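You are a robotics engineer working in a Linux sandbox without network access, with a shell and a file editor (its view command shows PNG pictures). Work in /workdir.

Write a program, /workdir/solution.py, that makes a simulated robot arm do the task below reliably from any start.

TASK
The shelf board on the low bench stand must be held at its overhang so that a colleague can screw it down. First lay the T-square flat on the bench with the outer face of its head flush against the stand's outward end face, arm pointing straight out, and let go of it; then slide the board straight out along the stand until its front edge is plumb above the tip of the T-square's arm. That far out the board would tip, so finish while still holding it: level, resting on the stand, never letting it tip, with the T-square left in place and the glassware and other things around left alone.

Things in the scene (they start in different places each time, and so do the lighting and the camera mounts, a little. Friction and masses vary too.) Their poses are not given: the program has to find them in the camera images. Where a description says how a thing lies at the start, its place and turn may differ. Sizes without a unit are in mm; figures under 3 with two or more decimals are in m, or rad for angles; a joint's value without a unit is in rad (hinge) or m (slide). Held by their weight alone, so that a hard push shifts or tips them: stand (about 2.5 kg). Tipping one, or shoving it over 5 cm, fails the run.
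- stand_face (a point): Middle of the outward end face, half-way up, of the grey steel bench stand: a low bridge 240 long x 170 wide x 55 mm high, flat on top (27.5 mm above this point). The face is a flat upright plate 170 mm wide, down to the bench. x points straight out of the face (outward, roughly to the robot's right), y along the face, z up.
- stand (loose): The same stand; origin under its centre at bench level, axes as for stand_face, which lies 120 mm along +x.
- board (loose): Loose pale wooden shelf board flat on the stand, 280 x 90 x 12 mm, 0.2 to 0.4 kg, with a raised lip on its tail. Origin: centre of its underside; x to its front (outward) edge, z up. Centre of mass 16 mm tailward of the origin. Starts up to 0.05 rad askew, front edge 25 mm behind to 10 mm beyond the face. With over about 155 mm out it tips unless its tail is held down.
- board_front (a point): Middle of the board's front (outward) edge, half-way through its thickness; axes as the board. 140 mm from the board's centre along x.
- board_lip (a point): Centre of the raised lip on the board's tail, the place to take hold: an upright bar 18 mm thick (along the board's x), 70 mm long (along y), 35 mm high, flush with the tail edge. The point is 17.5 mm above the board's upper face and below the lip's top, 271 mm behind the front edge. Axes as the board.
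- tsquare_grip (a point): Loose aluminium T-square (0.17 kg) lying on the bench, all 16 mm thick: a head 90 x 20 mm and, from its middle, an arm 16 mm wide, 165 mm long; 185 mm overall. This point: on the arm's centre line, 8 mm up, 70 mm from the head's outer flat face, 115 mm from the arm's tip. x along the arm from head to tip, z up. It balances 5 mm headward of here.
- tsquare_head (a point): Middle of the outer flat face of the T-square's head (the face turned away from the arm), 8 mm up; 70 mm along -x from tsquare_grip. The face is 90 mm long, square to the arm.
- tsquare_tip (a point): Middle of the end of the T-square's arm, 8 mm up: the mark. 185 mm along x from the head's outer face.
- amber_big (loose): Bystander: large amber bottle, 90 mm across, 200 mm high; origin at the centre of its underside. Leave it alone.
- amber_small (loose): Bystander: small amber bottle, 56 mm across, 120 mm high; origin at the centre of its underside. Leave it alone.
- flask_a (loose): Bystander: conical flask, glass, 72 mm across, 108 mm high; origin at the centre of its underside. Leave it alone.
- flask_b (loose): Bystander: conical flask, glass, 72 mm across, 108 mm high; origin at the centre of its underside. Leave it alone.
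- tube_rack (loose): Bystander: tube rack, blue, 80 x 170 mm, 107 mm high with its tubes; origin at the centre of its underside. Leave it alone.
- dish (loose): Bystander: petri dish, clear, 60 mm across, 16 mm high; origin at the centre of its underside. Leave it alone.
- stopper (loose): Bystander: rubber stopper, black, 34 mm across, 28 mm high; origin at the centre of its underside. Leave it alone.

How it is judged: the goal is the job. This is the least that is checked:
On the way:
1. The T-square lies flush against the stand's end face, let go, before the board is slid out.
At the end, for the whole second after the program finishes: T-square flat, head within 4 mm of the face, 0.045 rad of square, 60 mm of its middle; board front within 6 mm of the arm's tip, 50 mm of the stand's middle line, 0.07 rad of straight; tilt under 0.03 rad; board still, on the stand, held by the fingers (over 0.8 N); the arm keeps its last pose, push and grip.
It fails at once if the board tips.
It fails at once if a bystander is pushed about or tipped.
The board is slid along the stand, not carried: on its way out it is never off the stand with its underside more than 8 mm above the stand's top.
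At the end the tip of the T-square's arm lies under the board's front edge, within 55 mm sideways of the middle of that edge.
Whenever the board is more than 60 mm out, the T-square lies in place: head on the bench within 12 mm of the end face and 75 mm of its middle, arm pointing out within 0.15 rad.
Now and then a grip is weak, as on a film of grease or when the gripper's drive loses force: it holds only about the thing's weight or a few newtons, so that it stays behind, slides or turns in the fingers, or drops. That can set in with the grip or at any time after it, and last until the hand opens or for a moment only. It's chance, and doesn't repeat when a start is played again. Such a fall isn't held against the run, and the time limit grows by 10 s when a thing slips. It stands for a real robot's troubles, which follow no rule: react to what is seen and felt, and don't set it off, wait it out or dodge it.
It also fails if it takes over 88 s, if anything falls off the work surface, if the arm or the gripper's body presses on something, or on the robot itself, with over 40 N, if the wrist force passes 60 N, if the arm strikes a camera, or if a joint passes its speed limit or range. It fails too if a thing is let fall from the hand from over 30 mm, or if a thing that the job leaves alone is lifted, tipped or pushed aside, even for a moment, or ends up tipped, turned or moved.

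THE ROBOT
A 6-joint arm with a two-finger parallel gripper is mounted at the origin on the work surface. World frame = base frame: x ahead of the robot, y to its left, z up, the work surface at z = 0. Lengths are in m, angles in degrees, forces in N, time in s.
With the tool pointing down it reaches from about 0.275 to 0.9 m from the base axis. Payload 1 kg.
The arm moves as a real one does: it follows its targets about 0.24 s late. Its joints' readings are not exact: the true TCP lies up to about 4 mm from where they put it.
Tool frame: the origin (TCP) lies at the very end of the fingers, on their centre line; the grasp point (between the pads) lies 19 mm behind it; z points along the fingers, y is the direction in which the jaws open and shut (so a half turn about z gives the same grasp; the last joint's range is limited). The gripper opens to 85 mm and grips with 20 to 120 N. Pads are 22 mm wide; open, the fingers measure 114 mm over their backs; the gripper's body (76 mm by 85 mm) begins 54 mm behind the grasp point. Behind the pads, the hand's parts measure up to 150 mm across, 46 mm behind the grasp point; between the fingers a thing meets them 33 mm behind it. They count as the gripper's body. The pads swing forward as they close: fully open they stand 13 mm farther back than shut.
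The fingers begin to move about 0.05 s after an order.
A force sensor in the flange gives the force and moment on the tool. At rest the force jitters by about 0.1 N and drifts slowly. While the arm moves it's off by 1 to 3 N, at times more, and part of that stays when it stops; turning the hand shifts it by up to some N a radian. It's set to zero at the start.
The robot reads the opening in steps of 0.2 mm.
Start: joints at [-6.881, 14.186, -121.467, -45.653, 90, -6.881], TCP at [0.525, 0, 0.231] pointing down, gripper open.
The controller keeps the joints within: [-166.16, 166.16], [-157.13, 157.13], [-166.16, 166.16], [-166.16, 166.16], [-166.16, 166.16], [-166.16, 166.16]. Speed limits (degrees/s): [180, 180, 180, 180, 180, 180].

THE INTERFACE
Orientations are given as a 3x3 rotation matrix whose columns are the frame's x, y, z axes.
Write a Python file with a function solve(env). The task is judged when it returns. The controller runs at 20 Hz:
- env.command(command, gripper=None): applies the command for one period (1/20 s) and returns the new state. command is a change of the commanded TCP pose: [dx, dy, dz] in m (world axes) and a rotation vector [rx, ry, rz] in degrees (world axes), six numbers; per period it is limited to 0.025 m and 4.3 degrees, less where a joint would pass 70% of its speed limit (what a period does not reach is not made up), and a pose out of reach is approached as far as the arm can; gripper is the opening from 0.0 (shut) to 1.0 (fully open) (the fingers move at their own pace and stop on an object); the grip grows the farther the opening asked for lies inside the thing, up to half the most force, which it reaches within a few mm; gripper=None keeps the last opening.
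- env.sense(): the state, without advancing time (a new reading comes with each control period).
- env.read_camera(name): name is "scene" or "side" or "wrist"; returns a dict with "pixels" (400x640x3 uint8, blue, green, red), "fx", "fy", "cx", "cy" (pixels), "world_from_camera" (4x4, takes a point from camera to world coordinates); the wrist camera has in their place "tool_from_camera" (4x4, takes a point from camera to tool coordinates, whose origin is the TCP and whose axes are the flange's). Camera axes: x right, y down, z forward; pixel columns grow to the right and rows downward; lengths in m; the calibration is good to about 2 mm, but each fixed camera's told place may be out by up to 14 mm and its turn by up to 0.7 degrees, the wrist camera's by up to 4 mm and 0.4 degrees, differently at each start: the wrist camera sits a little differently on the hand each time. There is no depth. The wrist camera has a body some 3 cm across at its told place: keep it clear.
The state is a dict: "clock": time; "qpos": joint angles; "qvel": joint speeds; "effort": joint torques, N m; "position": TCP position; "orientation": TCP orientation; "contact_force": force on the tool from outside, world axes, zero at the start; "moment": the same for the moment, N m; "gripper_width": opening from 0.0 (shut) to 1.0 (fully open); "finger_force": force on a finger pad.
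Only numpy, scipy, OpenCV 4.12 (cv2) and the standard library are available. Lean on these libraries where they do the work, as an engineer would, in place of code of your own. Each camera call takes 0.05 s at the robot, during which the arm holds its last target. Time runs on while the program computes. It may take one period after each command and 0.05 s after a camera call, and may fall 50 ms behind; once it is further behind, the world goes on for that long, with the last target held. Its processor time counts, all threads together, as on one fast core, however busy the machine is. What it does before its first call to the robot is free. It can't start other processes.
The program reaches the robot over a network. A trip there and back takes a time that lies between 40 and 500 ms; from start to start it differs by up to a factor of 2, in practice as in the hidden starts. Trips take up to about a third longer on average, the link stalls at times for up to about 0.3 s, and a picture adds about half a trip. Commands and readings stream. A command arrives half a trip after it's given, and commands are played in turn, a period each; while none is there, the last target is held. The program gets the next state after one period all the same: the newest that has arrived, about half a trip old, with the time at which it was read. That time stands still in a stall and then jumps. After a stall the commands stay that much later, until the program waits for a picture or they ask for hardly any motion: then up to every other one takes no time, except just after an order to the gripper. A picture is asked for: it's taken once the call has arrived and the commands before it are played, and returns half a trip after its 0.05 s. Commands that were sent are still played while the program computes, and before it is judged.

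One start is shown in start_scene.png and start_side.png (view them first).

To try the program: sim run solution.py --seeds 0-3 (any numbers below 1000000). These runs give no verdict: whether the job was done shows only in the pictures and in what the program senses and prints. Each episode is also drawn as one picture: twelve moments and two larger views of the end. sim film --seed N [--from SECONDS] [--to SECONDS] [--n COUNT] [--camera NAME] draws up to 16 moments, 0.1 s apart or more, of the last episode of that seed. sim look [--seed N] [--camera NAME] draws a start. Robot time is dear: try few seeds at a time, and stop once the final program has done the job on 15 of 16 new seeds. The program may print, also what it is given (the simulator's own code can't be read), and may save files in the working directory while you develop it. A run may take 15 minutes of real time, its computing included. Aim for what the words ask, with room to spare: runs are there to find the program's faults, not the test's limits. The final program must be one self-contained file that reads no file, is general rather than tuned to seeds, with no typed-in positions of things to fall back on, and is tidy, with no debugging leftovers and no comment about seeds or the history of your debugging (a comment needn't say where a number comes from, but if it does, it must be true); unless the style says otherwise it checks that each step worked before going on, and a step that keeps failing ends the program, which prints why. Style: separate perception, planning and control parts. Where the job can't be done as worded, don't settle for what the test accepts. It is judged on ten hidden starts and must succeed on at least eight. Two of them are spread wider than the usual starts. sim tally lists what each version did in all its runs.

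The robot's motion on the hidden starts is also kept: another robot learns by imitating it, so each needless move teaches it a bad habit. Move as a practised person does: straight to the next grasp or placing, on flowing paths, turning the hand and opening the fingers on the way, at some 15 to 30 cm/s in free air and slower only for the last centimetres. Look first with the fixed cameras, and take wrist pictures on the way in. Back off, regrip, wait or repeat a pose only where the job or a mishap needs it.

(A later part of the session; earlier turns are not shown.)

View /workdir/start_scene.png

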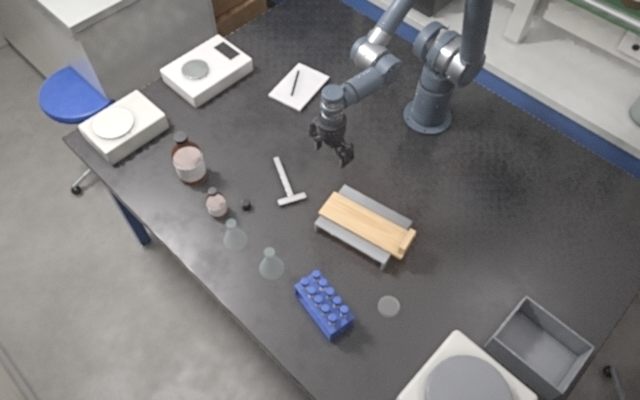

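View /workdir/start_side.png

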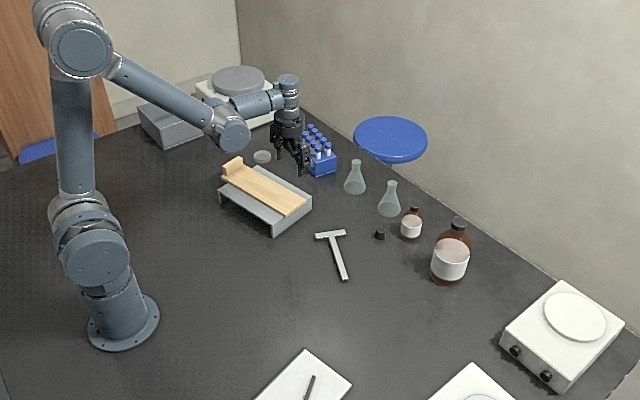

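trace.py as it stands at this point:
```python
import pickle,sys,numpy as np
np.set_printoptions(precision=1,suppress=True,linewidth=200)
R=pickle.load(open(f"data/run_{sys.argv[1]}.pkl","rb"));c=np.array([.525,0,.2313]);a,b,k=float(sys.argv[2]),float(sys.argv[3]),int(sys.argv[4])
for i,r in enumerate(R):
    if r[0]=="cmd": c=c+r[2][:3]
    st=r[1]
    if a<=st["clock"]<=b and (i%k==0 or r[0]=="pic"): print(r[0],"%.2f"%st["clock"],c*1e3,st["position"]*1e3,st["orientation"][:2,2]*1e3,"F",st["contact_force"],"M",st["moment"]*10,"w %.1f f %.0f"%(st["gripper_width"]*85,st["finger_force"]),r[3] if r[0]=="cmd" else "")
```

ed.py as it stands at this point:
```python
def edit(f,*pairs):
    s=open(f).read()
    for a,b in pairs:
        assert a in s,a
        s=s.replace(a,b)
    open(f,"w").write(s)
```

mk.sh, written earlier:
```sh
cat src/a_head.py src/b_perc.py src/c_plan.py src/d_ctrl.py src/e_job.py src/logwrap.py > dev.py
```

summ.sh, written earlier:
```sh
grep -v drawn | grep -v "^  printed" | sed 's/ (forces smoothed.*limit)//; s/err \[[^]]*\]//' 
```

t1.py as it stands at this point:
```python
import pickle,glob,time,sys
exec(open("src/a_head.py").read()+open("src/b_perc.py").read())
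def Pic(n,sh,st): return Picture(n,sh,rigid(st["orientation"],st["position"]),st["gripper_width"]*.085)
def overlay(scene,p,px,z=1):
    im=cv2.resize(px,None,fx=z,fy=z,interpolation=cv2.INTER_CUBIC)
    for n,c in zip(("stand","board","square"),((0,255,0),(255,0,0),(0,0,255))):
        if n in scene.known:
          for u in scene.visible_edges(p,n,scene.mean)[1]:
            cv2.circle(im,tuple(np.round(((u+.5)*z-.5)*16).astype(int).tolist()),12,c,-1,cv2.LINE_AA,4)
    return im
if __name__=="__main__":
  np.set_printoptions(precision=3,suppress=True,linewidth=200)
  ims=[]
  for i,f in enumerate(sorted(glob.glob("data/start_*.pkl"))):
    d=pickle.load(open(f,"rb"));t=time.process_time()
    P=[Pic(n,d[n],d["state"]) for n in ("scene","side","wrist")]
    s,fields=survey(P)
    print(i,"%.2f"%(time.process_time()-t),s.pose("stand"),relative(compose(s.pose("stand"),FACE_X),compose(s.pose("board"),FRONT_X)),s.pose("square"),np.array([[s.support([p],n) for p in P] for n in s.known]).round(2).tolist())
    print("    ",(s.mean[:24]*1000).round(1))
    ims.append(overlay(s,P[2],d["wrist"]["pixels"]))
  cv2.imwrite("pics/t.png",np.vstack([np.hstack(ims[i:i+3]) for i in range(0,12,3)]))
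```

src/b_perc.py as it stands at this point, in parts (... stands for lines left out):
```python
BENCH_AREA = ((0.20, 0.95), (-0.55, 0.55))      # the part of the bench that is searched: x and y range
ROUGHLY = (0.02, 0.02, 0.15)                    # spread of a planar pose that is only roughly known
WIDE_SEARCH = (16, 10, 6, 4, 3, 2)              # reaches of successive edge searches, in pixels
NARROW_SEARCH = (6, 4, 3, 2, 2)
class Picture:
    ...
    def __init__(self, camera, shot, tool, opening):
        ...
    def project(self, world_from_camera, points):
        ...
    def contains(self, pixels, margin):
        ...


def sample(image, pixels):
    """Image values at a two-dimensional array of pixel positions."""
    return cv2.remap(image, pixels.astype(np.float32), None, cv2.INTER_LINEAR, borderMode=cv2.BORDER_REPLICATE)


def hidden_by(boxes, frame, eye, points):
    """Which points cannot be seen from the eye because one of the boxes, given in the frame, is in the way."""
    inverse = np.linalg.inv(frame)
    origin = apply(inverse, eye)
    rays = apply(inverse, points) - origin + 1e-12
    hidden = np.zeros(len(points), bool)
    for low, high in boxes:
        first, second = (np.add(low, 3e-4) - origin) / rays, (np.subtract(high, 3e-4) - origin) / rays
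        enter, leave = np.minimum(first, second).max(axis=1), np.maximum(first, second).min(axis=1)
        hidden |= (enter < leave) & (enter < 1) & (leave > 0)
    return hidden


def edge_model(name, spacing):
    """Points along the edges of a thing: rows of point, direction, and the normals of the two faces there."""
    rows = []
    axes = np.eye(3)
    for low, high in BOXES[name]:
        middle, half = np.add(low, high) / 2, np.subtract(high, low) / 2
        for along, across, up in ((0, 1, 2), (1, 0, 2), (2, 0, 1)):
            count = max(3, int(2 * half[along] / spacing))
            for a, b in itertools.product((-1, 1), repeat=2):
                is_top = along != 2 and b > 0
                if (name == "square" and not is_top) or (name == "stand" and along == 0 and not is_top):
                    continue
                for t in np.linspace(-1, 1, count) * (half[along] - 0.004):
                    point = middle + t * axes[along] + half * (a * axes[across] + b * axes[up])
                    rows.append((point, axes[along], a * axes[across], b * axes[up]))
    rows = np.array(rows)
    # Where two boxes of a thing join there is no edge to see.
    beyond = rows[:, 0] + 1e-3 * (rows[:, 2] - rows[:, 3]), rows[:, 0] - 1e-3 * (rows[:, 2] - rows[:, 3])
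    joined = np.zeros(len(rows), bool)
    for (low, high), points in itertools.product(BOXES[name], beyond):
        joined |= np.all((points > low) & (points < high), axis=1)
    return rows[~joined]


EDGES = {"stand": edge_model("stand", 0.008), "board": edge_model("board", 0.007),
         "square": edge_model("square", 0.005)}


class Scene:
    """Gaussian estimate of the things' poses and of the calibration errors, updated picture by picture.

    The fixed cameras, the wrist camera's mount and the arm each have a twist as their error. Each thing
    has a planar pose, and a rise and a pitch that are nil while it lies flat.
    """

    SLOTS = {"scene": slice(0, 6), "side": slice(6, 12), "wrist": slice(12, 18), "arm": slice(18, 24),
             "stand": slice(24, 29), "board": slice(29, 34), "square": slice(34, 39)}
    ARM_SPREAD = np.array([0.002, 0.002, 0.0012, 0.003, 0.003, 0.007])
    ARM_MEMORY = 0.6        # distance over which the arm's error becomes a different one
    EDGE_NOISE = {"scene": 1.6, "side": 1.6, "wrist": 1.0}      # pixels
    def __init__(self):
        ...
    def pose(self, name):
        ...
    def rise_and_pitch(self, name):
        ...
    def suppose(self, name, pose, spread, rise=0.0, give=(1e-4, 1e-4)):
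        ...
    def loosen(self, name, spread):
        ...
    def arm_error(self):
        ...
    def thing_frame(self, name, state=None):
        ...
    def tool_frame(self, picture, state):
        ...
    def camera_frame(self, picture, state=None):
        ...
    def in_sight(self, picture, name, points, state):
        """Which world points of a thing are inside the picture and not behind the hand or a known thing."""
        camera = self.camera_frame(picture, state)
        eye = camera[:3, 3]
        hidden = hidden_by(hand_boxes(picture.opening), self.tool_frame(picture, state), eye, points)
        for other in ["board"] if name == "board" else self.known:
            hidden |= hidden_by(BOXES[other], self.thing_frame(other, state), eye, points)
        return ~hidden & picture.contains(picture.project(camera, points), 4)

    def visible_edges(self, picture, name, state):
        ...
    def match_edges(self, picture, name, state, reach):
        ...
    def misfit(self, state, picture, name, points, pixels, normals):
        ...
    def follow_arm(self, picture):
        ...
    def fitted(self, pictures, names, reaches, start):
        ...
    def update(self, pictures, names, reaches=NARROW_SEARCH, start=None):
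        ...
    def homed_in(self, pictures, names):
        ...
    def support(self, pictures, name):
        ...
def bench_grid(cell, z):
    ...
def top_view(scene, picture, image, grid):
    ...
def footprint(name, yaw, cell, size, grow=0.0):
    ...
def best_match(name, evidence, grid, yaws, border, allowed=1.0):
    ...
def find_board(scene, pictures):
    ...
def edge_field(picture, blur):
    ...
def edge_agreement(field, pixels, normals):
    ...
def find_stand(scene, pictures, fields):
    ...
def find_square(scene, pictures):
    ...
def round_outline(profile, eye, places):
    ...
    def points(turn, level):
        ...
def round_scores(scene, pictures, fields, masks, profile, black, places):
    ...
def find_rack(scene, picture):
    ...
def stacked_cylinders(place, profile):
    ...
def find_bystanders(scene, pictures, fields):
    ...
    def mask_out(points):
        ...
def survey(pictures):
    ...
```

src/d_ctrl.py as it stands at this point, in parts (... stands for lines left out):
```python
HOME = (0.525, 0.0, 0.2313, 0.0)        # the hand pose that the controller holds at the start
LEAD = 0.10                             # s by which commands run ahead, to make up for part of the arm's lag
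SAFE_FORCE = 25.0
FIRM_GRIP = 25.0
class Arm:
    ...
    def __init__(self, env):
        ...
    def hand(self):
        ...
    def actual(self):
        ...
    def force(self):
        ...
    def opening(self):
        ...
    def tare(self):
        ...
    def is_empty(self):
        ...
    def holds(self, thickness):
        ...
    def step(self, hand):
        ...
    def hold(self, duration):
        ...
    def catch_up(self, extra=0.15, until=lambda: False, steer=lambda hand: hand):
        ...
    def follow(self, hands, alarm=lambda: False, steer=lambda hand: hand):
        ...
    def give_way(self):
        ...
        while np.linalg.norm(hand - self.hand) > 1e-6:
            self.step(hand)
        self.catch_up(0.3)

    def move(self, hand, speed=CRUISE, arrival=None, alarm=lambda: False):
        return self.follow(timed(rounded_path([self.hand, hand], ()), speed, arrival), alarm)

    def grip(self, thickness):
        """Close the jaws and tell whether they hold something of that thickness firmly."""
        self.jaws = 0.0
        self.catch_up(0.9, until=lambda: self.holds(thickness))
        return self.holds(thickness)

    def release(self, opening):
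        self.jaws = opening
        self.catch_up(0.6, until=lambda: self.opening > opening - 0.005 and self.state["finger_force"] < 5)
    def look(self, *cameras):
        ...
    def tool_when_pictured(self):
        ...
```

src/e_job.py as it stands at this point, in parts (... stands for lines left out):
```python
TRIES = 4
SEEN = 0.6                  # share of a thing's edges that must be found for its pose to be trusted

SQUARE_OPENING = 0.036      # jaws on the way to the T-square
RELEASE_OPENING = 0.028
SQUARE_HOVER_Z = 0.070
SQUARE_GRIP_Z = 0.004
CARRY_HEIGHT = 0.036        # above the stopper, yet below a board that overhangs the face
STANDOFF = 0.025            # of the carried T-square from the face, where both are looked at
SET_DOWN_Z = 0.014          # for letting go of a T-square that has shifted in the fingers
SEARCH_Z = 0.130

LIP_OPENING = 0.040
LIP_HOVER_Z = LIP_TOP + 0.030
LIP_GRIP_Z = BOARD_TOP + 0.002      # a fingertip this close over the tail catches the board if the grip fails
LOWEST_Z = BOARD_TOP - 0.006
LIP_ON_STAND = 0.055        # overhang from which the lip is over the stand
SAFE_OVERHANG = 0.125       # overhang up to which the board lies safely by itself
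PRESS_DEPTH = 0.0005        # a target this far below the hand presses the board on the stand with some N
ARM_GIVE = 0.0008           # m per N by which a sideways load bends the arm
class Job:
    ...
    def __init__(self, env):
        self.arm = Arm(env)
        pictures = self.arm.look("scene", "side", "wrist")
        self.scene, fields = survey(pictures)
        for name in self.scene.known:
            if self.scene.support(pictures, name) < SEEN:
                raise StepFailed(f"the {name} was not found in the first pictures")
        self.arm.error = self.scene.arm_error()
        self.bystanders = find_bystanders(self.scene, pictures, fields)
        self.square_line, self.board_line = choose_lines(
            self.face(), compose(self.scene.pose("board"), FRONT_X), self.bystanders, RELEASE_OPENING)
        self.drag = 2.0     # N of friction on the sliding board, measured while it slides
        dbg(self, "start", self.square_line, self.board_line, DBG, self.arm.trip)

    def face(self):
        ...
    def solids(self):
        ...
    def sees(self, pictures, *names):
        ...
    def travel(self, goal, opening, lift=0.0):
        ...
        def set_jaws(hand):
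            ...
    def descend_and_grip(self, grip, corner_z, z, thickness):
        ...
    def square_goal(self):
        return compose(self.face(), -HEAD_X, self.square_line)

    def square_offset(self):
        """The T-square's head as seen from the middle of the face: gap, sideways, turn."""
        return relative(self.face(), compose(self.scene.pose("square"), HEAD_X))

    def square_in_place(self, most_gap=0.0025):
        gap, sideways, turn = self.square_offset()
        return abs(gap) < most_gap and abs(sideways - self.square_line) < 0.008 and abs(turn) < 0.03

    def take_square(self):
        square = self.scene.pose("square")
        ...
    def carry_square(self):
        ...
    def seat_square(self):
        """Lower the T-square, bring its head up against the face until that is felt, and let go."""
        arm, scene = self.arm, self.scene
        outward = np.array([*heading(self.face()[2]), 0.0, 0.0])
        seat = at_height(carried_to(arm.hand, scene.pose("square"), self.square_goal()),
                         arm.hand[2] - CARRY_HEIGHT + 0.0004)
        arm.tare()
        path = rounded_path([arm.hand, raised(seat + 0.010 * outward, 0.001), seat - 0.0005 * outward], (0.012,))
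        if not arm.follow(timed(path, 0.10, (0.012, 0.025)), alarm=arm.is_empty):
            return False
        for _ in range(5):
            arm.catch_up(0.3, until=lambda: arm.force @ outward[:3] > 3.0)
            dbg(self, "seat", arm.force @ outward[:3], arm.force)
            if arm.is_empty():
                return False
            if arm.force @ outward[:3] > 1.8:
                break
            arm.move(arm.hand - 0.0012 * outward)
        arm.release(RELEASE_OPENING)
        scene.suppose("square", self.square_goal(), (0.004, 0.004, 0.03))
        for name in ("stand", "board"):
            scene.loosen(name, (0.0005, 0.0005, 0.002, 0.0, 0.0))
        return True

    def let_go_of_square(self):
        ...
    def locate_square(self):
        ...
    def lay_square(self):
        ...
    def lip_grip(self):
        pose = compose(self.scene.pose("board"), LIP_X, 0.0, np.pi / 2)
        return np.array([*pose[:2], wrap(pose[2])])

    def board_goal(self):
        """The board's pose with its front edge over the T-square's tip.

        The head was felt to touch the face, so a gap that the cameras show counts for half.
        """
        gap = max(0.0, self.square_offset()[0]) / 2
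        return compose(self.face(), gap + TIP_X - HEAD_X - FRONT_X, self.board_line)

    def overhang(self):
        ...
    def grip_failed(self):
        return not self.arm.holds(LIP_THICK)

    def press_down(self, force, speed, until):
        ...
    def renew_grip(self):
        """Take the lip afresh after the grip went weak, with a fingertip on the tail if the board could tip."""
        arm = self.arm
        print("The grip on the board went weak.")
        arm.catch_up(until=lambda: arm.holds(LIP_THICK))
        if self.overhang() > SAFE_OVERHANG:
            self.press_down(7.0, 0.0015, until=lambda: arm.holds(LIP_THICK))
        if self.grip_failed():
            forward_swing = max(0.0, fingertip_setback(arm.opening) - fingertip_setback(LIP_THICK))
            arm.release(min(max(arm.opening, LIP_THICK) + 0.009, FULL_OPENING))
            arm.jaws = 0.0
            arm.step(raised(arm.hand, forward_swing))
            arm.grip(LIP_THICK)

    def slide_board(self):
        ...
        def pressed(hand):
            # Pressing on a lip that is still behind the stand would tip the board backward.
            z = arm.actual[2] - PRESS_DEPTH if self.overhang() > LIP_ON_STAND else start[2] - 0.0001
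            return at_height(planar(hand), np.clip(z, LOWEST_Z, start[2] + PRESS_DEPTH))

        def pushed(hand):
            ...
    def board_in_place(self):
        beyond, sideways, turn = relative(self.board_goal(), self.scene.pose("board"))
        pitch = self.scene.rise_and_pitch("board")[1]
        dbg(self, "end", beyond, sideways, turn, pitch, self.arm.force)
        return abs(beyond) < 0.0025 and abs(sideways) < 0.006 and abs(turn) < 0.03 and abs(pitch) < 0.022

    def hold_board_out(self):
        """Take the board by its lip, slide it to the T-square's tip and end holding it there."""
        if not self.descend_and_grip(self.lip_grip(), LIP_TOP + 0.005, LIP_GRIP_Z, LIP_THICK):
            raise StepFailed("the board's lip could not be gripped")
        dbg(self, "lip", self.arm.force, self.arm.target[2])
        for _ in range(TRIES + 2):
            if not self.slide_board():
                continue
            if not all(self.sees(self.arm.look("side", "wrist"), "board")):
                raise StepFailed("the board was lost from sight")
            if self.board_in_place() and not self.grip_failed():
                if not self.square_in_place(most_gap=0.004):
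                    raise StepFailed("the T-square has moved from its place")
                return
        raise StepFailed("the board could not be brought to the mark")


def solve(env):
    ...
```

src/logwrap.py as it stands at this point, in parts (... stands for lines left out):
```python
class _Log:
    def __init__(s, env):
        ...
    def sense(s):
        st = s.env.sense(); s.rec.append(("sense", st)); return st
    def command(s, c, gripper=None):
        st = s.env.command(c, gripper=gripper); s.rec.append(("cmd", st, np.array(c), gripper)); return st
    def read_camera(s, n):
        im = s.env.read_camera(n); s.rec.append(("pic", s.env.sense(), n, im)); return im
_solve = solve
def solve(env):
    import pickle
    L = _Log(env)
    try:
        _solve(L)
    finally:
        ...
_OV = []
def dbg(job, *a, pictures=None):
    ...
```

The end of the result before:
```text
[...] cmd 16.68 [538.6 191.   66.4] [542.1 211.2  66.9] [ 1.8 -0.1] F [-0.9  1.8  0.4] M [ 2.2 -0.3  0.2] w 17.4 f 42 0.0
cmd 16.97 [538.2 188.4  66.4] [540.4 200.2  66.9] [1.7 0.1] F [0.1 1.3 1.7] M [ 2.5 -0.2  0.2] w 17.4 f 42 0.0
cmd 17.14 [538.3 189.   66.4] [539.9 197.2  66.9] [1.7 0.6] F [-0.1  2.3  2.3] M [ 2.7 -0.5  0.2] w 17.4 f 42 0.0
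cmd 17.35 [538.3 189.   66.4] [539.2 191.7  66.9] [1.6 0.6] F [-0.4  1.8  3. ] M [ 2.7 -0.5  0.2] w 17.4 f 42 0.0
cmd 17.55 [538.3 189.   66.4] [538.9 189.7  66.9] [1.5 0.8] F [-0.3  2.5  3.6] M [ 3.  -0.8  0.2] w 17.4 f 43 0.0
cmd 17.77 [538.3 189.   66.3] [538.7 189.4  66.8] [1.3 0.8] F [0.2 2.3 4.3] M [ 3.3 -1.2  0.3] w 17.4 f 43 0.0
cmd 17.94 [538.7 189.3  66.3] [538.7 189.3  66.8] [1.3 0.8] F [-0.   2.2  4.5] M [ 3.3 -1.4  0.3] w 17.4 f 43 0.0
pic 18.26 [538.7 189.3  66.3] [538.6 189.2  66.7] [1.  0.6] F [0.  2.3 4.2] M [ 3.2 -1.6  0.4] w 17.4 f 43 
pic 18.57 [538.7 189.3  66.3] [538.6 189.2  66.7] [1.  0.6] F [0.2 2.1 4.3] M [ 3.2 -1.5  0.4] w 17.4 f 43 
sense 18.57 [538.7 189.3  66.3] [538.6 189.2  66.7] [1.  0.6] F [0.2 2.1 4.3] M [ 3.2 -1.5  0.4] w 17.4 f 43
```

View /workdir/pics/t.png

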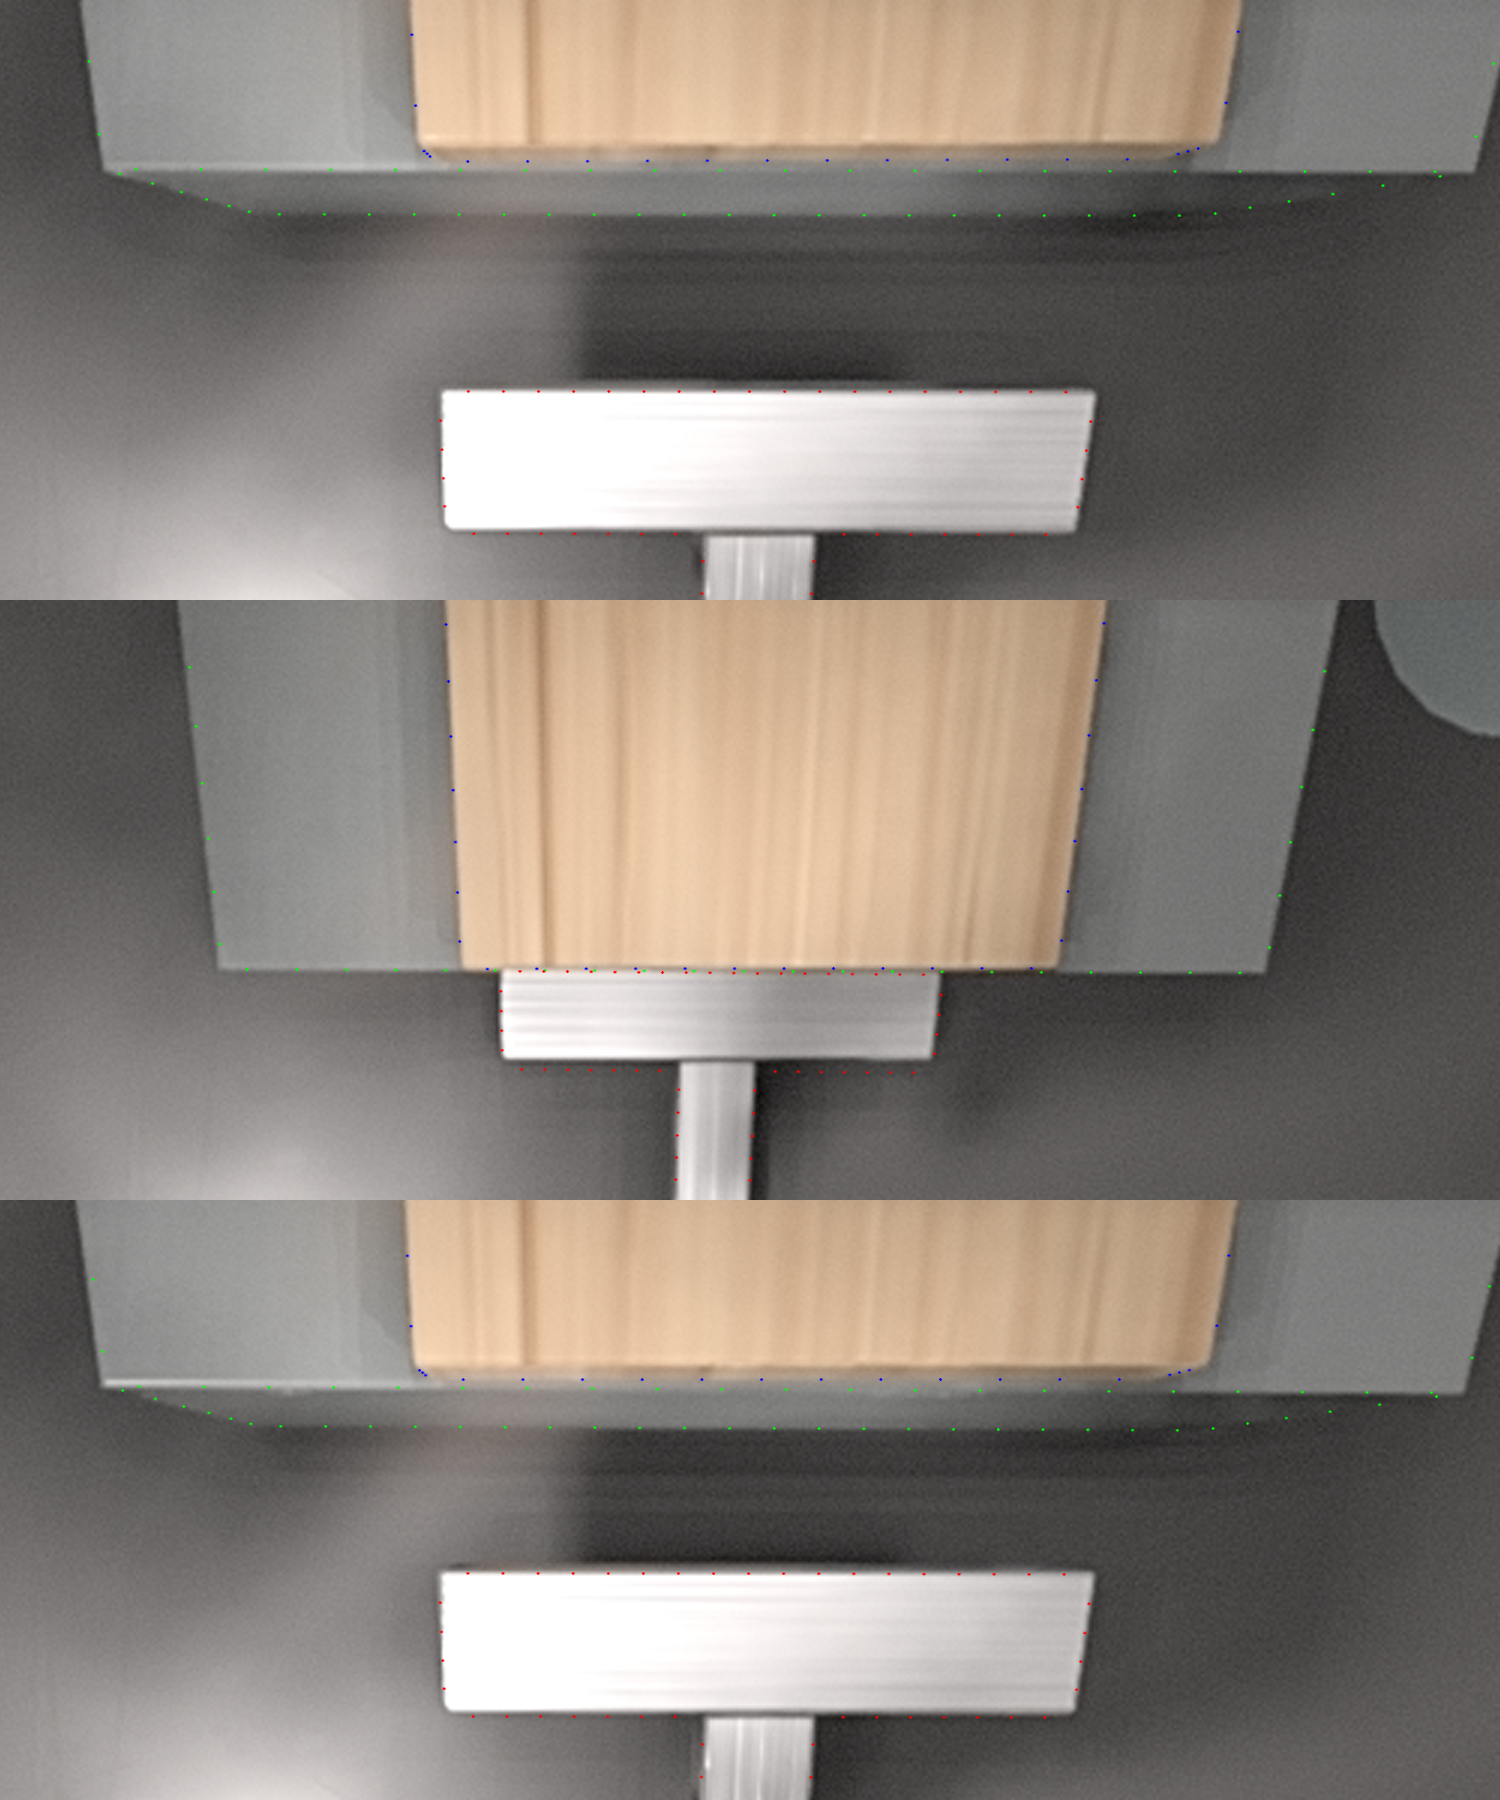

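```bash
cd /workdir; python3 trace.py 770869 15.85 16.1 1; python3 - <<'E'
from ed import edit
edit("src/b_perc.py",
('''        for other in ["board"] if name == "board" else self.known:
            hidden |= hidden_by(BOXES[other], self.thing_frame(other, state), eye, points)''',
'''        for other in ["board"] if name == "board" else self.known:
            # Shade and reflections blur the T-square's edges next to the stand, so those are left out too.
            grow = 0.006 if name == "square" != other else 0.0
            hidden |= hidden_by(BOXES[other], self.thing_frame(other, state), eye, points, grow)'''),
("def hidden_by(boxes, frame, eye, points):","def hidden_by(boxes, frame, eye, points, grow=0.0):"),
("        first, second = (np.add(low, 3e-4) - origin) / rays, (np.subtract(high, 3e-4) - origin) / rays\n",
"        first, second = (np.add(low, 3e-4 - grow) - origin) / rays, (np.add(high, grow - 3e-4) - origin) / rays\n"),
("    return rows[~joined]\n","    if name == \"square\":\n        rows[:, 0] -= SQUARE_BEVEL * rows[:, 2]\n    return rows[~joined]\n"),
("ROUGHLY = ","SQUARE_BEVEL = 0.0005                           # the bright top of the T-square ends this far inside its sides\nROUGHLY = "),
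("    ARM_SPREAD = np.array([0.002, 0.002, 0.0012, 0.003, 0.003, 0.007])\n    ARM_MEMORY = 0.6        # distance over which the arm's error becomes a different one\n",
"    ARM_SPREAD = np.array([0.002, 0.002, 0.0007, 0.003, 0.003, 0.007])\n    ARM_MEMORY = 0.6        # distance over which the arm's error becomes a different one\n"))
edit("src/d_ctrl.py",
('''    def grip(self, thickness):
        """Close the jaws and tell whether they hold something of that thickness firmly."""
        self.jaws = 0.0
''','''    def grip(self, thickness):
        """Close the jaws and tell whether they hold something of that thickness firmly."""
        self.jaws = 0.0
'''))
edit("src/e_job.py",
('''        return not self.arm.holds(LIP_THICK)
''','''        """Whether the grip on the lip has felt weak for longer than a jolt lasts."""
        if self.arm.holds(LIP_THICK):
            self.last_firm = self.arm.state["clock"]
        return self.arm.state["clock"] - self.last_firm > 0.08
'''),
("        dbg(self, \"start\"","        self.last_firm = 0.0\n        dbg(self, \"start\""),
("arm.catch_up(until=lambda: arm.holds(LIP_THICK))","arm.catch_up(0.4)"),
('''        if self.grip_failed():
            forward''','''        if not arm.holds(LIP_THICK):
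            forward'''),
("most_gap=0.0025","most_gap=0.003"),
("else start[2] - 0.0001","else start[2] + PRESS_DEPTH"),
("self.lip_grip(), LIP_TOP + 0.005, LIP_GRIP_Z, LIP_THICK","self.lip_grip(), LIP_TOP + 0.005, LIP_GRIP_Z, LIP_THICK"))
edit("src/logwrap.py",("        st = s.env.command(c, gripper=gripper);","        st = s.env.command(c, gripper=FAULT(s, gripper));"),("_solve = solve","FAULT = lambda s, g: g\n_solve = solve"))
E
sh mk.sh; sim run dev.py --seeds 201-204 2>&1 | sh summ.sh;  python3 trace.py 641801 14 20 3
```

```text
cmd 15.89 [594.6 141.2  68.7] [594.1 188.7  68.6] [3.  2.4] F [-0.5  2.   5.8] M [2.9 0.5 0.1] w 17.2 f 60 0.0
cmd 15.94 [594.8 136.3  68.7] [594.2 183.7  68.4] [2.7 2.5] F [-0.7  2.2  6.2] M [3.2 0.3 0.1] w 17.2 f 61 0.0
cmd 15.99 [594.9 131.3  68.7] [593.4 178.3  67.4] [-0.6  1.1] F [-0.4  1.2  2.4] M [ 2.2 -0.2  0.4] w 17.7 f 20 0.0
cmd 16.04 [594.7 136.4  68.7] [592.5 173.1  66.2] [-3.7  1.7] F [-0.6  2.8  3.8] M [ 3.4  0.2 -0.5] w 17.2 f 59 0.0
cmd 16.08 [593.4 158.4  68.7] [592.4 168.4  66.1] [-4.4  0.1] F [-0.8  0.3  3.2] M [2.1 0.6 0.2] w 17.2 f 59 0.0
seed 201: ran (21.01 s, 1.12 s of it while the program computed)
  peaks: {'wrist_N': 9.27, 'joint_speed': 0.41}
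    1.0 start 0.0 0.002 [0.57, 0.45, 0.39, 0.39, 0.68, 0.69, 0.34] 0.375
    4.7 obs ('square',) [[0.0], [0.0], [1.0]]
           T [ 84.5 -88.9 -85.5] [ 0. -0.] B [-0.6  1.5  4.7] [ 0. -0.]
    8.1 obs ('square',) [[0.84], [0.93], [1.0]]
           T [27.7 -0.8 -1.6] [35.5 -3.2] B [-1.   1.4  4.1] [ 0. -0.]
    9.8 seat 3.1488 [ 0.9187 -3.115   0.254 ]
    13.7 obs ('board', 'square') [[0.87, 0.8], [0.96, 1.0], [0.84, 0.0]]
           T [ 1.7 -2.   0.1] [ 0. -0.] B [-1.   0.6  4.3] [ 0. -0.]
    15.2 lip [ 0.4593  0.8137 -1.5873] 0.0688
    18.6 slid True 3.9655 0.069 [-0.4827  4.0278  8.3728]
    19.6 obs ('board',) [[0.99, 0.81], [0.92, 1.0], [0.64, 0.0]]
           T [ 1.1 -1.9  1.9] [ 0. -0.] B [186.3   3.5   1.6] [ 0.7 -3.2]
    19.6 end 0.0007 0.0012 0.0016 -0.0032 [-1.2756  2.9439  7.7912]
    The board is held out at the T-square's tip.
    log 641801
seed 202: ran (20.67 s, 1.14 s of it while the program computed)
  peaks: {'wrist_N': 8.78, 'joint_speed': 0.43}
    0.9 start -0.05 -0.02 [0.64, 0.72, 0.67, 0.51, 0.65, 0.52, 0.39] 0.3042
    4.8 obs ('square',) [[0.0], [1.0], [1.0]]
           T [  55.8 -164.7  351.7] [-0. -0.] B [-14.3   2.2  33.8] [ 0. -0.]
    8.1 obs ('square',) [[0.48], [1.0], [1.0]]
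           T [ 25.5 -50.6  -1.3] [ 35.4 -16.3] B [-14.5   2.2  33.7] [ 0. -0.]
    9.8 seat 2.2188 [ 1.0267 -2.136   0.108 ]
    13.5 obs ('board', 'square') [[0.89, 0.85], [0.99, 1.0], [1.0, 0.0]]
           T [  0.7 -48.8  -1.3] [-0. -0.] B [-14.5   1.6  34.2] [ 0. -0.]
    15.0 lip [0.0826 0.132  1.1613] 0.0689
    18.5 slid True 1.9749 0.0691 [0.2349 2.6892 8.4266]
    19.2 obs ('board',) [[1.0, 0.88], [0.94, 1.0], [1.0, 0.0]]
           T [  1.3 -50.    0.5] [-0.  0.] B [184.7 -17.9   4.4] [ 0.5 -5.3]
    19.2 end -0.0009 0.0015 0.0044 -0.0053 [-0.6921  1.6331  7.7854]
    The board is held out at the T-square's tip.
    log 770869
seed 203: ran (20.16 s, 1.12 s of it while the program computed)
  peaks: {'wrist_N': 6.7, 'joint_speed': 0.4}
    0.7 start 0.0 0.014 [0.56, 0.68, 0.66, 0.44, 0.75, 0.46, 0.35] 0.2625
    4.1 obs ('square',) [[0.0], [0.0], [1.0]]
           T [ 198.6  155.8 -507.5] [-0. -0.] B [-14.6  13.5  -4. ] [-0.  0.]
    7.8 obs ('square',) [[0.72], [1.0], [1.0]]
           T [25.6  1.8 -2.9] [35.2 -7.2] B [-14.3  13.7  -3. ] [0. 0.]
    9.5 seat 2.3944 [-1.7857 -2.1628  5.558 ]
    13.1 obs ('board', 'square') [[0.9, 0.8], [0.99, 1.0], [1.0, 0.0]]
           T [ 2.1 -0.2 -0. ] [ 0. -0.] B [-13.9  12.8  -5. ] [ 0. -0.]
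    14.6 lip [-0.6476  0.8065  1.9204] 0.0684
    18.0 slid True 2.9156 0.0689 [0.8453 2.4942 4.7631]
    18.7 obs ('board',) [[0.99, 0.81], [0.98, 0.99], [0.8, 0.0]]
           T [ 1.9 -0.1 -2.4] [ 0. -0.] B [188.   13.   -3.8] [ 0.6 -1.5]
    18.7 end 0.0021 -0.0004 -0.0038 -0.0015 [0.8492 2.779  4.8569]
    The board is held out at the T-square's tip.
    log 009511
seed 204: ran (22.91 s, 1.12 s of it while the program computed)
  peaks: {'wrist_N': 7.47, 'joint_speed': 0.4}
    1.2 start 0.0 -0.016 [0.6, 0.51, 0.45, 0.49, 0.61, 0.73, 0.47] 0.4
    4.8 obs ('square',) [[0.0], [0.0], [1.0]]
           T [ 310.5  261.6 -687.1] [-0. -0.] B [-25.9 -15.8 -22.6] [ 0. -0.]
    9.5 obs ('square',) [[0.0], [0.97], [1.0]]
           T [27.5  4.1  0. ] [ 34.3 -11.8] B [-25.9 -15.7 -22.2] [ 0. -0.]
    11.1 seat 3.1201 [-1.9885 -2.8593  4.532 ]
    15.2 obs ('board', 'square') [[0.89, 0.8], [0.97, 1.0], [1.0, 0.0]]
           T [ 0.1  1.  -2. ] [-0.  0.] B [-24.5 -16.1 -26.1] [ 0. -0.]
    16.8 lip [0.104  0.4264 1.2293] 0.0682
    20.5 slid True 2.0354 0.0687 [0.7238 2.0975 5.5701]
    21.4 obs ('board',) [[0.99, 0.81], [1.0, 1.0], [0.52, 0.0]]
           T [ 0.6  0.9 -1.4] [-0.  0.] B [185.9 -14.3   8. ] [ 0.3 -0.8]
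    21.4 end 0.0007 0.0006 0.008 -0.0008 [0.8725 2.0396 5.8311]
    The board is held out at the T-square's tip.
    log 111210
4 run
cmd 14.04 [576.6 253.2  84. ] [578.6 253.2 131.7] [0. 0.] F [-0.  -0.2  0.7] M [ 0.1  0.1 -0. ] w 40.0 f 0 0.47058823529411764
cmd 14.22 [576.8 253.2  73.9] [579.5 253.7 125.2] [1.6 0.5] F [ 0.5 -0.5  1.2] M [ 0.1 -0.1 -0.1] w 40.0 f 0 0.47058823529411764
cmd 14.37 [576.8 253.2  69.2] [578.1 253.5 108.4] [-0.2 -0. ] F [ 0.7 -0.5  0.6] M [ 0.   0.2 -0.1] w 40.0 f 0 0.47058823529411764
cmd 14.52 [576.8 253.2  68. ] [576.9 253.2  88.7] [-2.9 -0.9] F [-0.3  0.4  0.5] M [-0.  -0.   0.1] w 40.0 f 0 0.47058823529411764
cmd 14.69 [576.8 253.2  68.8] [576.9 253.3  76.6] [-1.2 -0.3] F [-0.2  0.4 -0.1] M [0.  0.  0.1] w 40.0 f 0 0.47058823529411764
cmd 14.83 [576.8 253.2  68.8] [577.  253.3  71.7] [0.1 0.1] F [-0.5  0.7  0.5] M [-0.1 -0.   0.1] w 40.0 f 0 0.0
cmd 14.98 [576.8 253.2  68.8] [576.9 253.3  69.6] [0.2 0.1] F [-0.2  0.3  0.9] M [0.  0.  0.1] w 40.0 f 0 0.0
cmd 15.13 [576.8 253.2  68.8] [577.  253.3  69.4] [0.7 0.3] F [-0.1  0.4  0.4] M [ 0. -0.  0.] w 28.1 f 0 0.0
cmd 15.28 [577.5 246.9  69.9] [577.1 253.3  69.4] [1.1 0.2] F [ 0.6 -0.1  0.3] M [ 0.3  0.3 -0. ] w 17.0 f 60 0.0
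cmd 15.42 [578.3 230.6  69.9] [577.1 253.3  69.4] [1.2 0.4] F [-0.6 -0.5  2.6] M [-0.1  2.1 -0.2] w 17.0 f 60 0.0
cmd 15.59 [579.2 215.2  69.9] [577.2 253.3  69.4] [1.4 0.4] F [ 0.  -0.2  2.7] M [ 0.2  1.  -0.3] w 17.0 f 60 0.0
cmd 15.74 [580.  200.2  69.9] [577.1 250.6  69.4] [2.2 3.3] F [-0.2  4.9  7.5] M [ 3.   2.  -0.3] w 17.0 f 61 0.0
cmd 15.78 [580.8 185.2  69.9] [577.4 247.9  69.4] [2.3 3.1] F [-0.1  4.   7. ] M [ 2.8  1.8 -0.2] w 17.0 f 61 0.0
cmd 16.03 [581.6 169.7  69.9] [579.1 222.8  69.4] [1.9 2.5] F [-0.8  3.3  6.6] M [ 2.6  1.1 -0.1] w 17.0 f 61 0.0
cmd 16.19 [582.4 154.6  69.9] [579.7 211.5  69.4] [1.8 2.5] F [0.2 4.  5.9] M [ 2.5  1.  -0.1] w 17.0 f 61 0.0
cmd 16.33 [583.3 139.4  69.9] [580.4 200.4  69.4] [1.9 2.4] F [0.1 2.9 6.9] M [ 2.7  1.1 -0.1] w 17.0 f 61 0.0
cmd 16.45 [584.1 124.3  68.9] [581.  189.7  69.4] [1.9 2.4] F [0.9 3.6 6.2] M [ 2.6  1.1 -0.1] w 17.0 f 61 0.0
cmd 16.64 [584.9 109.1  68.9] [582.2 170.5  69.4] [1.9 2.3] F [0.3 3.4 6.8] M [ 2.8  1.1 -0.1] w 17.0 f 61 0.0
cmd 16.78 [585.7  94.1  68.9] [583.1 156.2  69.4] [1.9 2.3] F [-0.1  3.3  6.2] M [ 2.8  1.  -0. ] w 17.0 f 61 0.0
cmd 16.93 [586.2  84.2  69. ] [584.1 141.1  69.5] [2.5 2.4] F [-0.   2.5  7.6] M [ 2.9  1.5 -0.1] w 17.0 f 61 0.0
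cmd 17.09 [586.5  79.9  69. ] [585.5 125.3  69.5] [4.  2.5] F [-0.2  3.3  7.8] M [ 2.9  2.5 -0.2] w 17.0 f 61 0.0
cmd 17.24 [586.8  73.7  69. ] [586.5 110.2  69.5] [4.5 2.5] F [-0.4  3.2  9.3] M [ 3.   2.9 -0.2] w 17.0 f 61 0.0
cmd 17.39 [587.1  67.7  69. ] [587.3  96.7  69.5] [4.7 2.5] F [-1.1  3.7  8.7] M [ 3.   2.9 -0.3] w 17.0 f 61 0.0
cmd 17.53 [587.3  63.6  69. ] [587.7  88.8  69.5] [4.7 2.5] F [-0.1  4.1  8.7] M [ 3.   3.  -0.3] w 17.0 f 61 0.0
cmd 17.68 [587.4  63.   69. ] [588.   82.5  69.5] [4.7 2.5] F [0.2 3.1 9.1] M [ 3.3  3.  -0.3] w 17.0 f 61 0.0
cmd 17.83 [587.3  63.5  69. ] [588.4  76.3  69.5] [4.7 2.4] F [0.  3.5 9.3] M [ 3.3  3.  -0.3] w 17.0 f 61 0.0
cmd 17.99 [587.3  63.5  69. ] [588.7  70.5  69.5] [4.7 2.4] F [0.1 3.1 9. ] M [ 3.4  3.1 -0.3] w 17.0 f 61 0.0
cmd 18.13 [587.3  63.5  69. ] [588.9  67.5  69.5] [4.7 2.4] F [-0.3  3.   9.1] M [ 3.3  2.9 -0.3] w 17.0 f 61 0.0
cmd 18.29 [587.3  63.5  69. ] [588.9  66.8  69.5] [4.7 2.4] F [-0.4  3.4  9. ] M [ 3.3  2.9 -0.3] w 17.0 f 61 0.0
cmd 18.43 [587.3  63.5  69. ] [588.9  66.6  69.5] [4.7 2.4] F [-0.2  3.3  9.1] M [ 3.4  2.8 -0.3] w 17.0 f 61 0.0
cmd 18.59 [587.3  63.5  69. ] [588.9  66.6  69.5] [4.7 2.4] F [-0.4  3.4  9.1] M [ 3.4  2.9 -0.4] w 17.0 f 61 0.0
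cmd 18.74 [588.9  66.6  69. ] [588.9  66.6  69.5] [4.7 2.4] F [-0.3  3.6  9.1] M [ 3.5  2.9 -0.3] w 17.0 f 61 0.0
pic 19.18 [588.9  66.6  69. ] [589.   66.3  69.5] [4.7 1.7] F [-0.8  2.8  8.7] M [2.5 3.4 0.2] w 17.0 f 61 
pic 19.55 [588.9  66.6  69. ] [589.1  66.2  69.5] [4.6 1.5] F [-1.2  2.4  8.5] M [2.2 4.7 0.1] w 17.0 f 61
```

```bash
cd /workdir; python3 - <<'E'
from ed import edit
edit("src/e_job.py",("CARRY_HEIGHT + 0.0004)","CARRY_HEIGHT + SEAT_CLEARANCE)"),
("SET_DOWN_Z = ","SEAT_CLEARANCE = 0.0012     # off the bench while pushing, so that only the face is felt\nSET_DOWN_Z = "),
('''        for _ in range(5):
            arm.catch_up(0.3, until=lambda: arm.force @ outward[:3] > 3.0)
''','''
        def push():
            """The force from the face, less what rubbing on the bench could explain."""
            return arm.force @ outward[:3] - 0.5 * max(0.0, arm.force[2] - 1.5)

        for _ in range(5):
            arm.catch_up(0.3, until=lambda: push() > 3.0)
'''),("if arm.force @ outward[:3] > 1.8:","if push() > 1.8:"),
("a gap that the cameras show counts for half","a gap that the cameras show is mostly their error"),("[0]) / 2\n","[0]) / 3\n"),("abs(beyond) < 0.0025","abs(beyond) < 0.0023"))
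E
sh mk.sh; cat > faults.py <<'E'

def _mk(trigger, value, ticks):
    S = dict(on=False, done=False, n=0, grips=0, last=1, p0=None)
    def f(s, g):
        st = s.env.sense()
        if g == 0 and S["last"] > 0: S["grips"] += 1; S["p0"] = st["position"].copy()
        S["last"] = g
        if not S["on"] and not S["done"] and g == 0 and trigger(S["grips"], st["position"], np.linalg.norm((st["position"] - S["p0"])[:2]), S["p0"]):
            S["on"] = True; print("FAULT on", st["clock"])
        if S["on"]:
            S["n"] += 1
            if g > value / 85 + .03 or S["n"] > ticks: S["on"] = False; S["done"] = True; print("FAULT off", st["clock"])
            else: return value / 85
        return g
    return f
_F = dict(drop=[_mk(lambda k, p, d, p0: k == 1 and d > .04, 22, 6), _mk(lambda k, p, d, p0: p[2] > .06 and p0[2] > .06 and d > .14, 18.1, 999)],
          stay=[_mk(lambda k, p, d, p0: k == 1 and p[2] < .02 and s_force(p, p0), 18, 22), _mk(lambda k, p, d, p0: p[2] > .06 and p0[2] > .06 and d > .005, 18.1, 999)],
          slip=[_mk(lambda k, p, d, p0: k == 1 and d > .04, 15.95, 3), _mk(lambda k, p, d, p0: p[2] > .06 and p0[2] > .06 and d > .10, 30, 999)])[MODE]
s_force = lambda p, p0: p[2] < .0048
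def FAULT(s, g):
    return max(f(s, g) for f in _F)
E
for m in drop stay slip; do (cat dev.py; echo "MODE='$m'"; cat faults.py) > f_$m.py; done
sim run f_drop.py --seeds 210-211 2>&1 | sh summ.sh; sim run f_stay.py --seeds 212 2>&1 | sh summ.sh; sim run f_slip.py --seeds 213 2>&1 | sh summ.sh
```

```text
seed 210: ran (33.49 s, 1.33 s of it while the program computed)
  peaks: {'wrist_N': 10.2, 'joint_speed': 0.45}
    0.9 start 0.0 0.002 [0.53, 0.66, 0.64, 0.52, 0.81, 0.68, 0.37] 0.35
    4.2 obs ('square',) [[0.0], [0.32], [1.0]]
           T [ 224.6 -183.4  712. ] [-0.  0.] B [-25.4   1.9  -3.8] [ 0. -0.]
    FAULT on 6.4667
    FAULT off 6.75
    The T-square slipped; looking for it again.
    9.9 obs ('square',) [[0.9, 0.6, 0.0], [0.94, 0.99, 0.0], [1.0, 1.0, 1.0]]
           T [ 134.3 -105.2  400.2] [-0.  0.] B [-25.4   1.9  -4. ] [ 0. -0.]
    13.9 obs ('square',) [[0.0], [0.0], [1.0]]
           T [ 134.4 -105.3  401.1] [-0.  0.] B [-25.4   1.9  -4. ] [ 0. -0.]
    17.2 obs ('square',) [[0.0], [0.88], [1.0]]
           T [26.3 -0.7  2.2] [35.4 -1.9] B [-25.4   1.8  -4.3] [ 0. -0.]
    18.9 seat 2.4486 [ 0.6223 -2.4192  0.6176]
    22.6 obs ('board', 'square') [[0.89, 0.8], [0.94, 1.0], [1.0, 0.0]]
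           T [0.6 0.9 0.1] [-0.  0.] B [-24.6   1.2  -6.1] [ 0. -0.]
    24.0 lip [ 0.453  -0.3059  0.3227] 0.0687
    FAULT on 25.85
    The grip on the board went weak.
    FAULT off 29.1667
    30.1 slid False 1.8597 0.0638 [ 0.4366 -1.8287  8.9811]
    31.4 slid True 1.8597 0.0654 [0.3504 2.7279 9.1591]
    32.1 obs ('board',) [[1.0, 0.81], [0.93, 1.0], [0.64, 0.0]]
           T [1.4 0.5 1.9] [-0. -0.] B [186.6   6.5   5.7] [ 0.4 -5.7]
    32.1 end 0.0011 0.0037 0.0057 -0.0057 [-1.7003  1.8187  7.9741]
    The board is held out at the T-square's tip.
    log 193029
seed 211: ran (31.25 s, 1.34 s of it while the program computed)
  peaks: {'wrist_N': 10.11, 'joint_speed': 0.39}
    0.8 start -0.032 -0.002 [0.49, 0.74, 0.72, 0.49, 0.64, 0.49, 0.3] 0.3125
    4.2 obs ('square',) [[0.0], [0.24], [1.0]]
           T [ 117.2  -38.2 -740.9] [-0. -0.] B [-13.6  21.4   7.9] [ 0. -0.]
    FAULT on 6.6667
    FAULT off 6.9583
    7.6 obs ('square',) [[0.44], [0.98], [0.27]]
           T [ 29.  -33.2  -3.9] [35.6 -2.3] B [-13.9  21.4   7.9] [ 0. -0.]
    The T-square slipped; looking for it again.
    10.4 obs ('square',) [[0.89, 0.34, 0.88], [0.98, 1.0, 0.97], [1.0, 1.0, 1.0]]
           T [ 34.9 -37.  -90.7] [-0. -0.] B [-14.   21.3   7.8] [ 0. -0.]
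    11.9 obs ('square',) [[0.08], [1.0], [1.0]]
           T [ 34.9 -37.  -90.6] [-0. -0.] B [-14.   21.3   7.7] [ 0. -0.]
    14.8 obs ('square',) [[0.44], [1.0], [1.0]]
           T [ 25.  -32.6  -0.5] [35.8  3.7] B [-14.   21.3   7.8] [ 0. -0.]
    16.5 seat 1.6153 [ 0.4948 -1.5871  0.1203]
    16.9 seat 3.7098 [ 1.3639 -3.6306  0.1842]
    20.6 obs ('board', 'square') [[0.9, 0.8], [0.98, 1.0], [1.0, 0.0]]
           T [  0.8 -31.3  -1.6] [ 0. -0.] B [-13.9  20.    7.6] [ 0. -0.]
    22.0 lip [-0.0032  0.5424  0.981 ] 0.0688
    FAULT on 23.8583
    The grip on the board went weak.
    FAULT off 27.3083
    28.0 slid False 2.3961 0.0637 [-0.3549 -0.5033  7.2697]
    29.1 slid True 2.3961 0.0653 [0.6955 3.0279 8.8944]
    29.8 obs ('board',) [[1.0, 0.74], [0.92, 1.0], [1.0, 0.0]]
           T [  1.2 -32.5   0. ] [-0.  0.] B [186.6  -1.   -6.8] [ 0.5 -8. ]
    29.8 end 0.0012 0.002 -0.0068 -0.008 [-1.8294  1.7878  7.467 ]
    The board is held out at the T-square's tip.
    log 540328
2 run
seed 212: ran (31.27 s, 1.45 s of it while the program computed)
  peaks: {'wrist_N': 6.84, 'joint_speed': 0.33}
    0.7 start 0.0 -0.012 [0.62, 0.67, 0.62, 0.5, 0.63, 0.55, 0.35] 0.2458
    4.1 obs ('square',) [[0.0], [0.12], [1.0]]
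           T [ 232.7 -105.9  600.4] [ 0. -0.] B [-19.8 -12.5  12.8] [ 0. -0.]
    FAULT on 5.55
    FAULT off 6.6583
    The T-square slipped; looking for it again.
    9.6 obs ('square',) [[0.9, 0.76, 0.0], [0.99, 0.97, 0.0], [1.0, 1.0, 0.88]]
           T [ 232.6 -104.9  600.3] [-0. -0.] B [-19.8 -12.6  12.6] [ 0. -0.]
    11.8 obs ('square',) [[0.0], [0.12], [1.0]]
           T [ 232.4 -104.9  599.3] [ 0. -0.] B [-19.8 -12.5  12.7] [ 0. -0.]
    15.9 obs ('square',) [[0.91, 0.46, 0.0], [0.99, 0.91, 0.0], [1.0, 1.0, 1.0]]
           T [26.8 -0.6  2.9] [35.6 -3.7] B [-19.8 -12.6  12.5] [0. 0.]
    17.5 seat 3.148 [ 1.2948 -3.0005  0.1535]
    21.2 obs ('board', 'square') [[0.9, 0.88], [1.0, 1.0], [1.0, 0.0]]
           T [ 1.2  1.2 -1.6] [-0.  0.] B [-18.9 -13.5  11.3] [ 0. -0.]
    22.6 lip [ 0.2816  0.2785 -0.2532] 0.0694
    FAULT on 23.1417
    The grip on the board went weak.
    FAULT off 24.2417
    24.9 slid False 2.2266 0.0705 [-0.0232  1.1799  1.0207]
    27.5 slid True 2.7425 0.0703 [-0.5551  2.6018  5.1379]
    28.2 obs ('board',) [[0.99, 0.91], [0.95, 1.0], [0.48, 0.0]]
           T [ 1.2  0.8 -1.8] [-0.  0.] B [187.9 -13.3  -6.7] [  0.7 -13.5]
    28.2 end 0.0025 -0.0004 -0.0067 -0.0135 [-0.5844  2.6381  5.4125]
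    29.2 slid True 2.7425 0.0704 [ 0.187  -1.0169  5.1061]
    29.9 obs ('board',) [[0.99, 0.94], [0.95, 1.0], [0.52, 0.0]]
           T [ 1.2  0.7 -0.5] [-0. -0.] B [185.7  -7.9  15.8] [ 0.2 -9. ]
    29.9 end 0.0003 0.0019 0.0158 -0.009 [ 0.0262 -0.3514  5.2811]
    The board is held out at the T-square's tip.
    log 601040
1 run
seed 213: ran (30.86 s, 1.37 s of it while the program computed)
  peaks: {'wrist_N': 13.73, 'joint_speed': 0.42}
    1.0 start 0.0 0.006 [0.55, 0.63, 0.61, 0.42, 0.7, 0.76, 0.43] 0.4166
    5.1 obs ('square',) [[0.0], [0.0], [1.0]]
           T [233.6  -3.8 594.3] [-0. -0.] B [-11.5   7.2 -42.7] [ 0. -0.]
    FAULT on 7.3083
    FAULT off 7.45
    The T-square slipped; looking for it again.
    10.6 obs ('square',) [[0.89, 0.45, 0.72], [0.96, 0.99, 0.9], [1.0, 1.0, 1.0]]
           T [117.2  -0.1 270.8] [-0. -0.] B [-11.8   7.2 -42.7] [ 0. -0.]
    12.4 obs ('square',) [[0.0], [0.0], [1.0]]
           T [117.2  -0.1 270.3] [ 0. -0.] B [-11.8   7.2 -42.8] [ 0. -0.]
    15.5 obs ('square',) [[0.76], [0.98], [1.0]]
           T [26.2  1.8  0.8] [34.9  2.1] B [-11.7   7.3 -42.3] [0. 0.]
    17.1 seat 3.0538 [-0.492  -3.0294  0.6093]
    20.7 obs ('board', 'square') [[0.9, 0.8], [0.98, 1.0], [1.0, 0.0]]
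           T [ 0.5  0.8 -1.7] [-0. -0.] B [-11.5   6.4 -42.4] [0. 0.]
    22.1 lip [-0.7764  1.4844  1.3719] 0.0689
    FAULT on 23.5333
    The grip on the board went weak.
    FAULT off 26.2583
    27.0 slid False 2.4372 0.0646 [ 0.7939  2.4503 11.0744]
    28.7 slid True 2.5147 0.0656 [0.4563 3.292  9.703 ]
    29.4 obs ('board',) [[0.99, 0.81], [0.93, 1.0], [0.68, 0.0]]
           T [ 1.1  0.8 -4.3] [-0.  0.] B [186.7  10.1  -0.7] [ 0.3 -2.8]
    29.4 end 0.0013 0.0042 -0.0007 -0.0028 [-2.3926  1.984   9.2192]
    The board is held out at the T-square's tip.
    log 187958
1 run
```

```bash
cd /workdir; sim film --seed 210 --from 25.5 --to 31 --n 12 --camera side
```

```text
picture: /workdir/pics/part_0_210.png
```

View /workdir/pics/part_0_210.png

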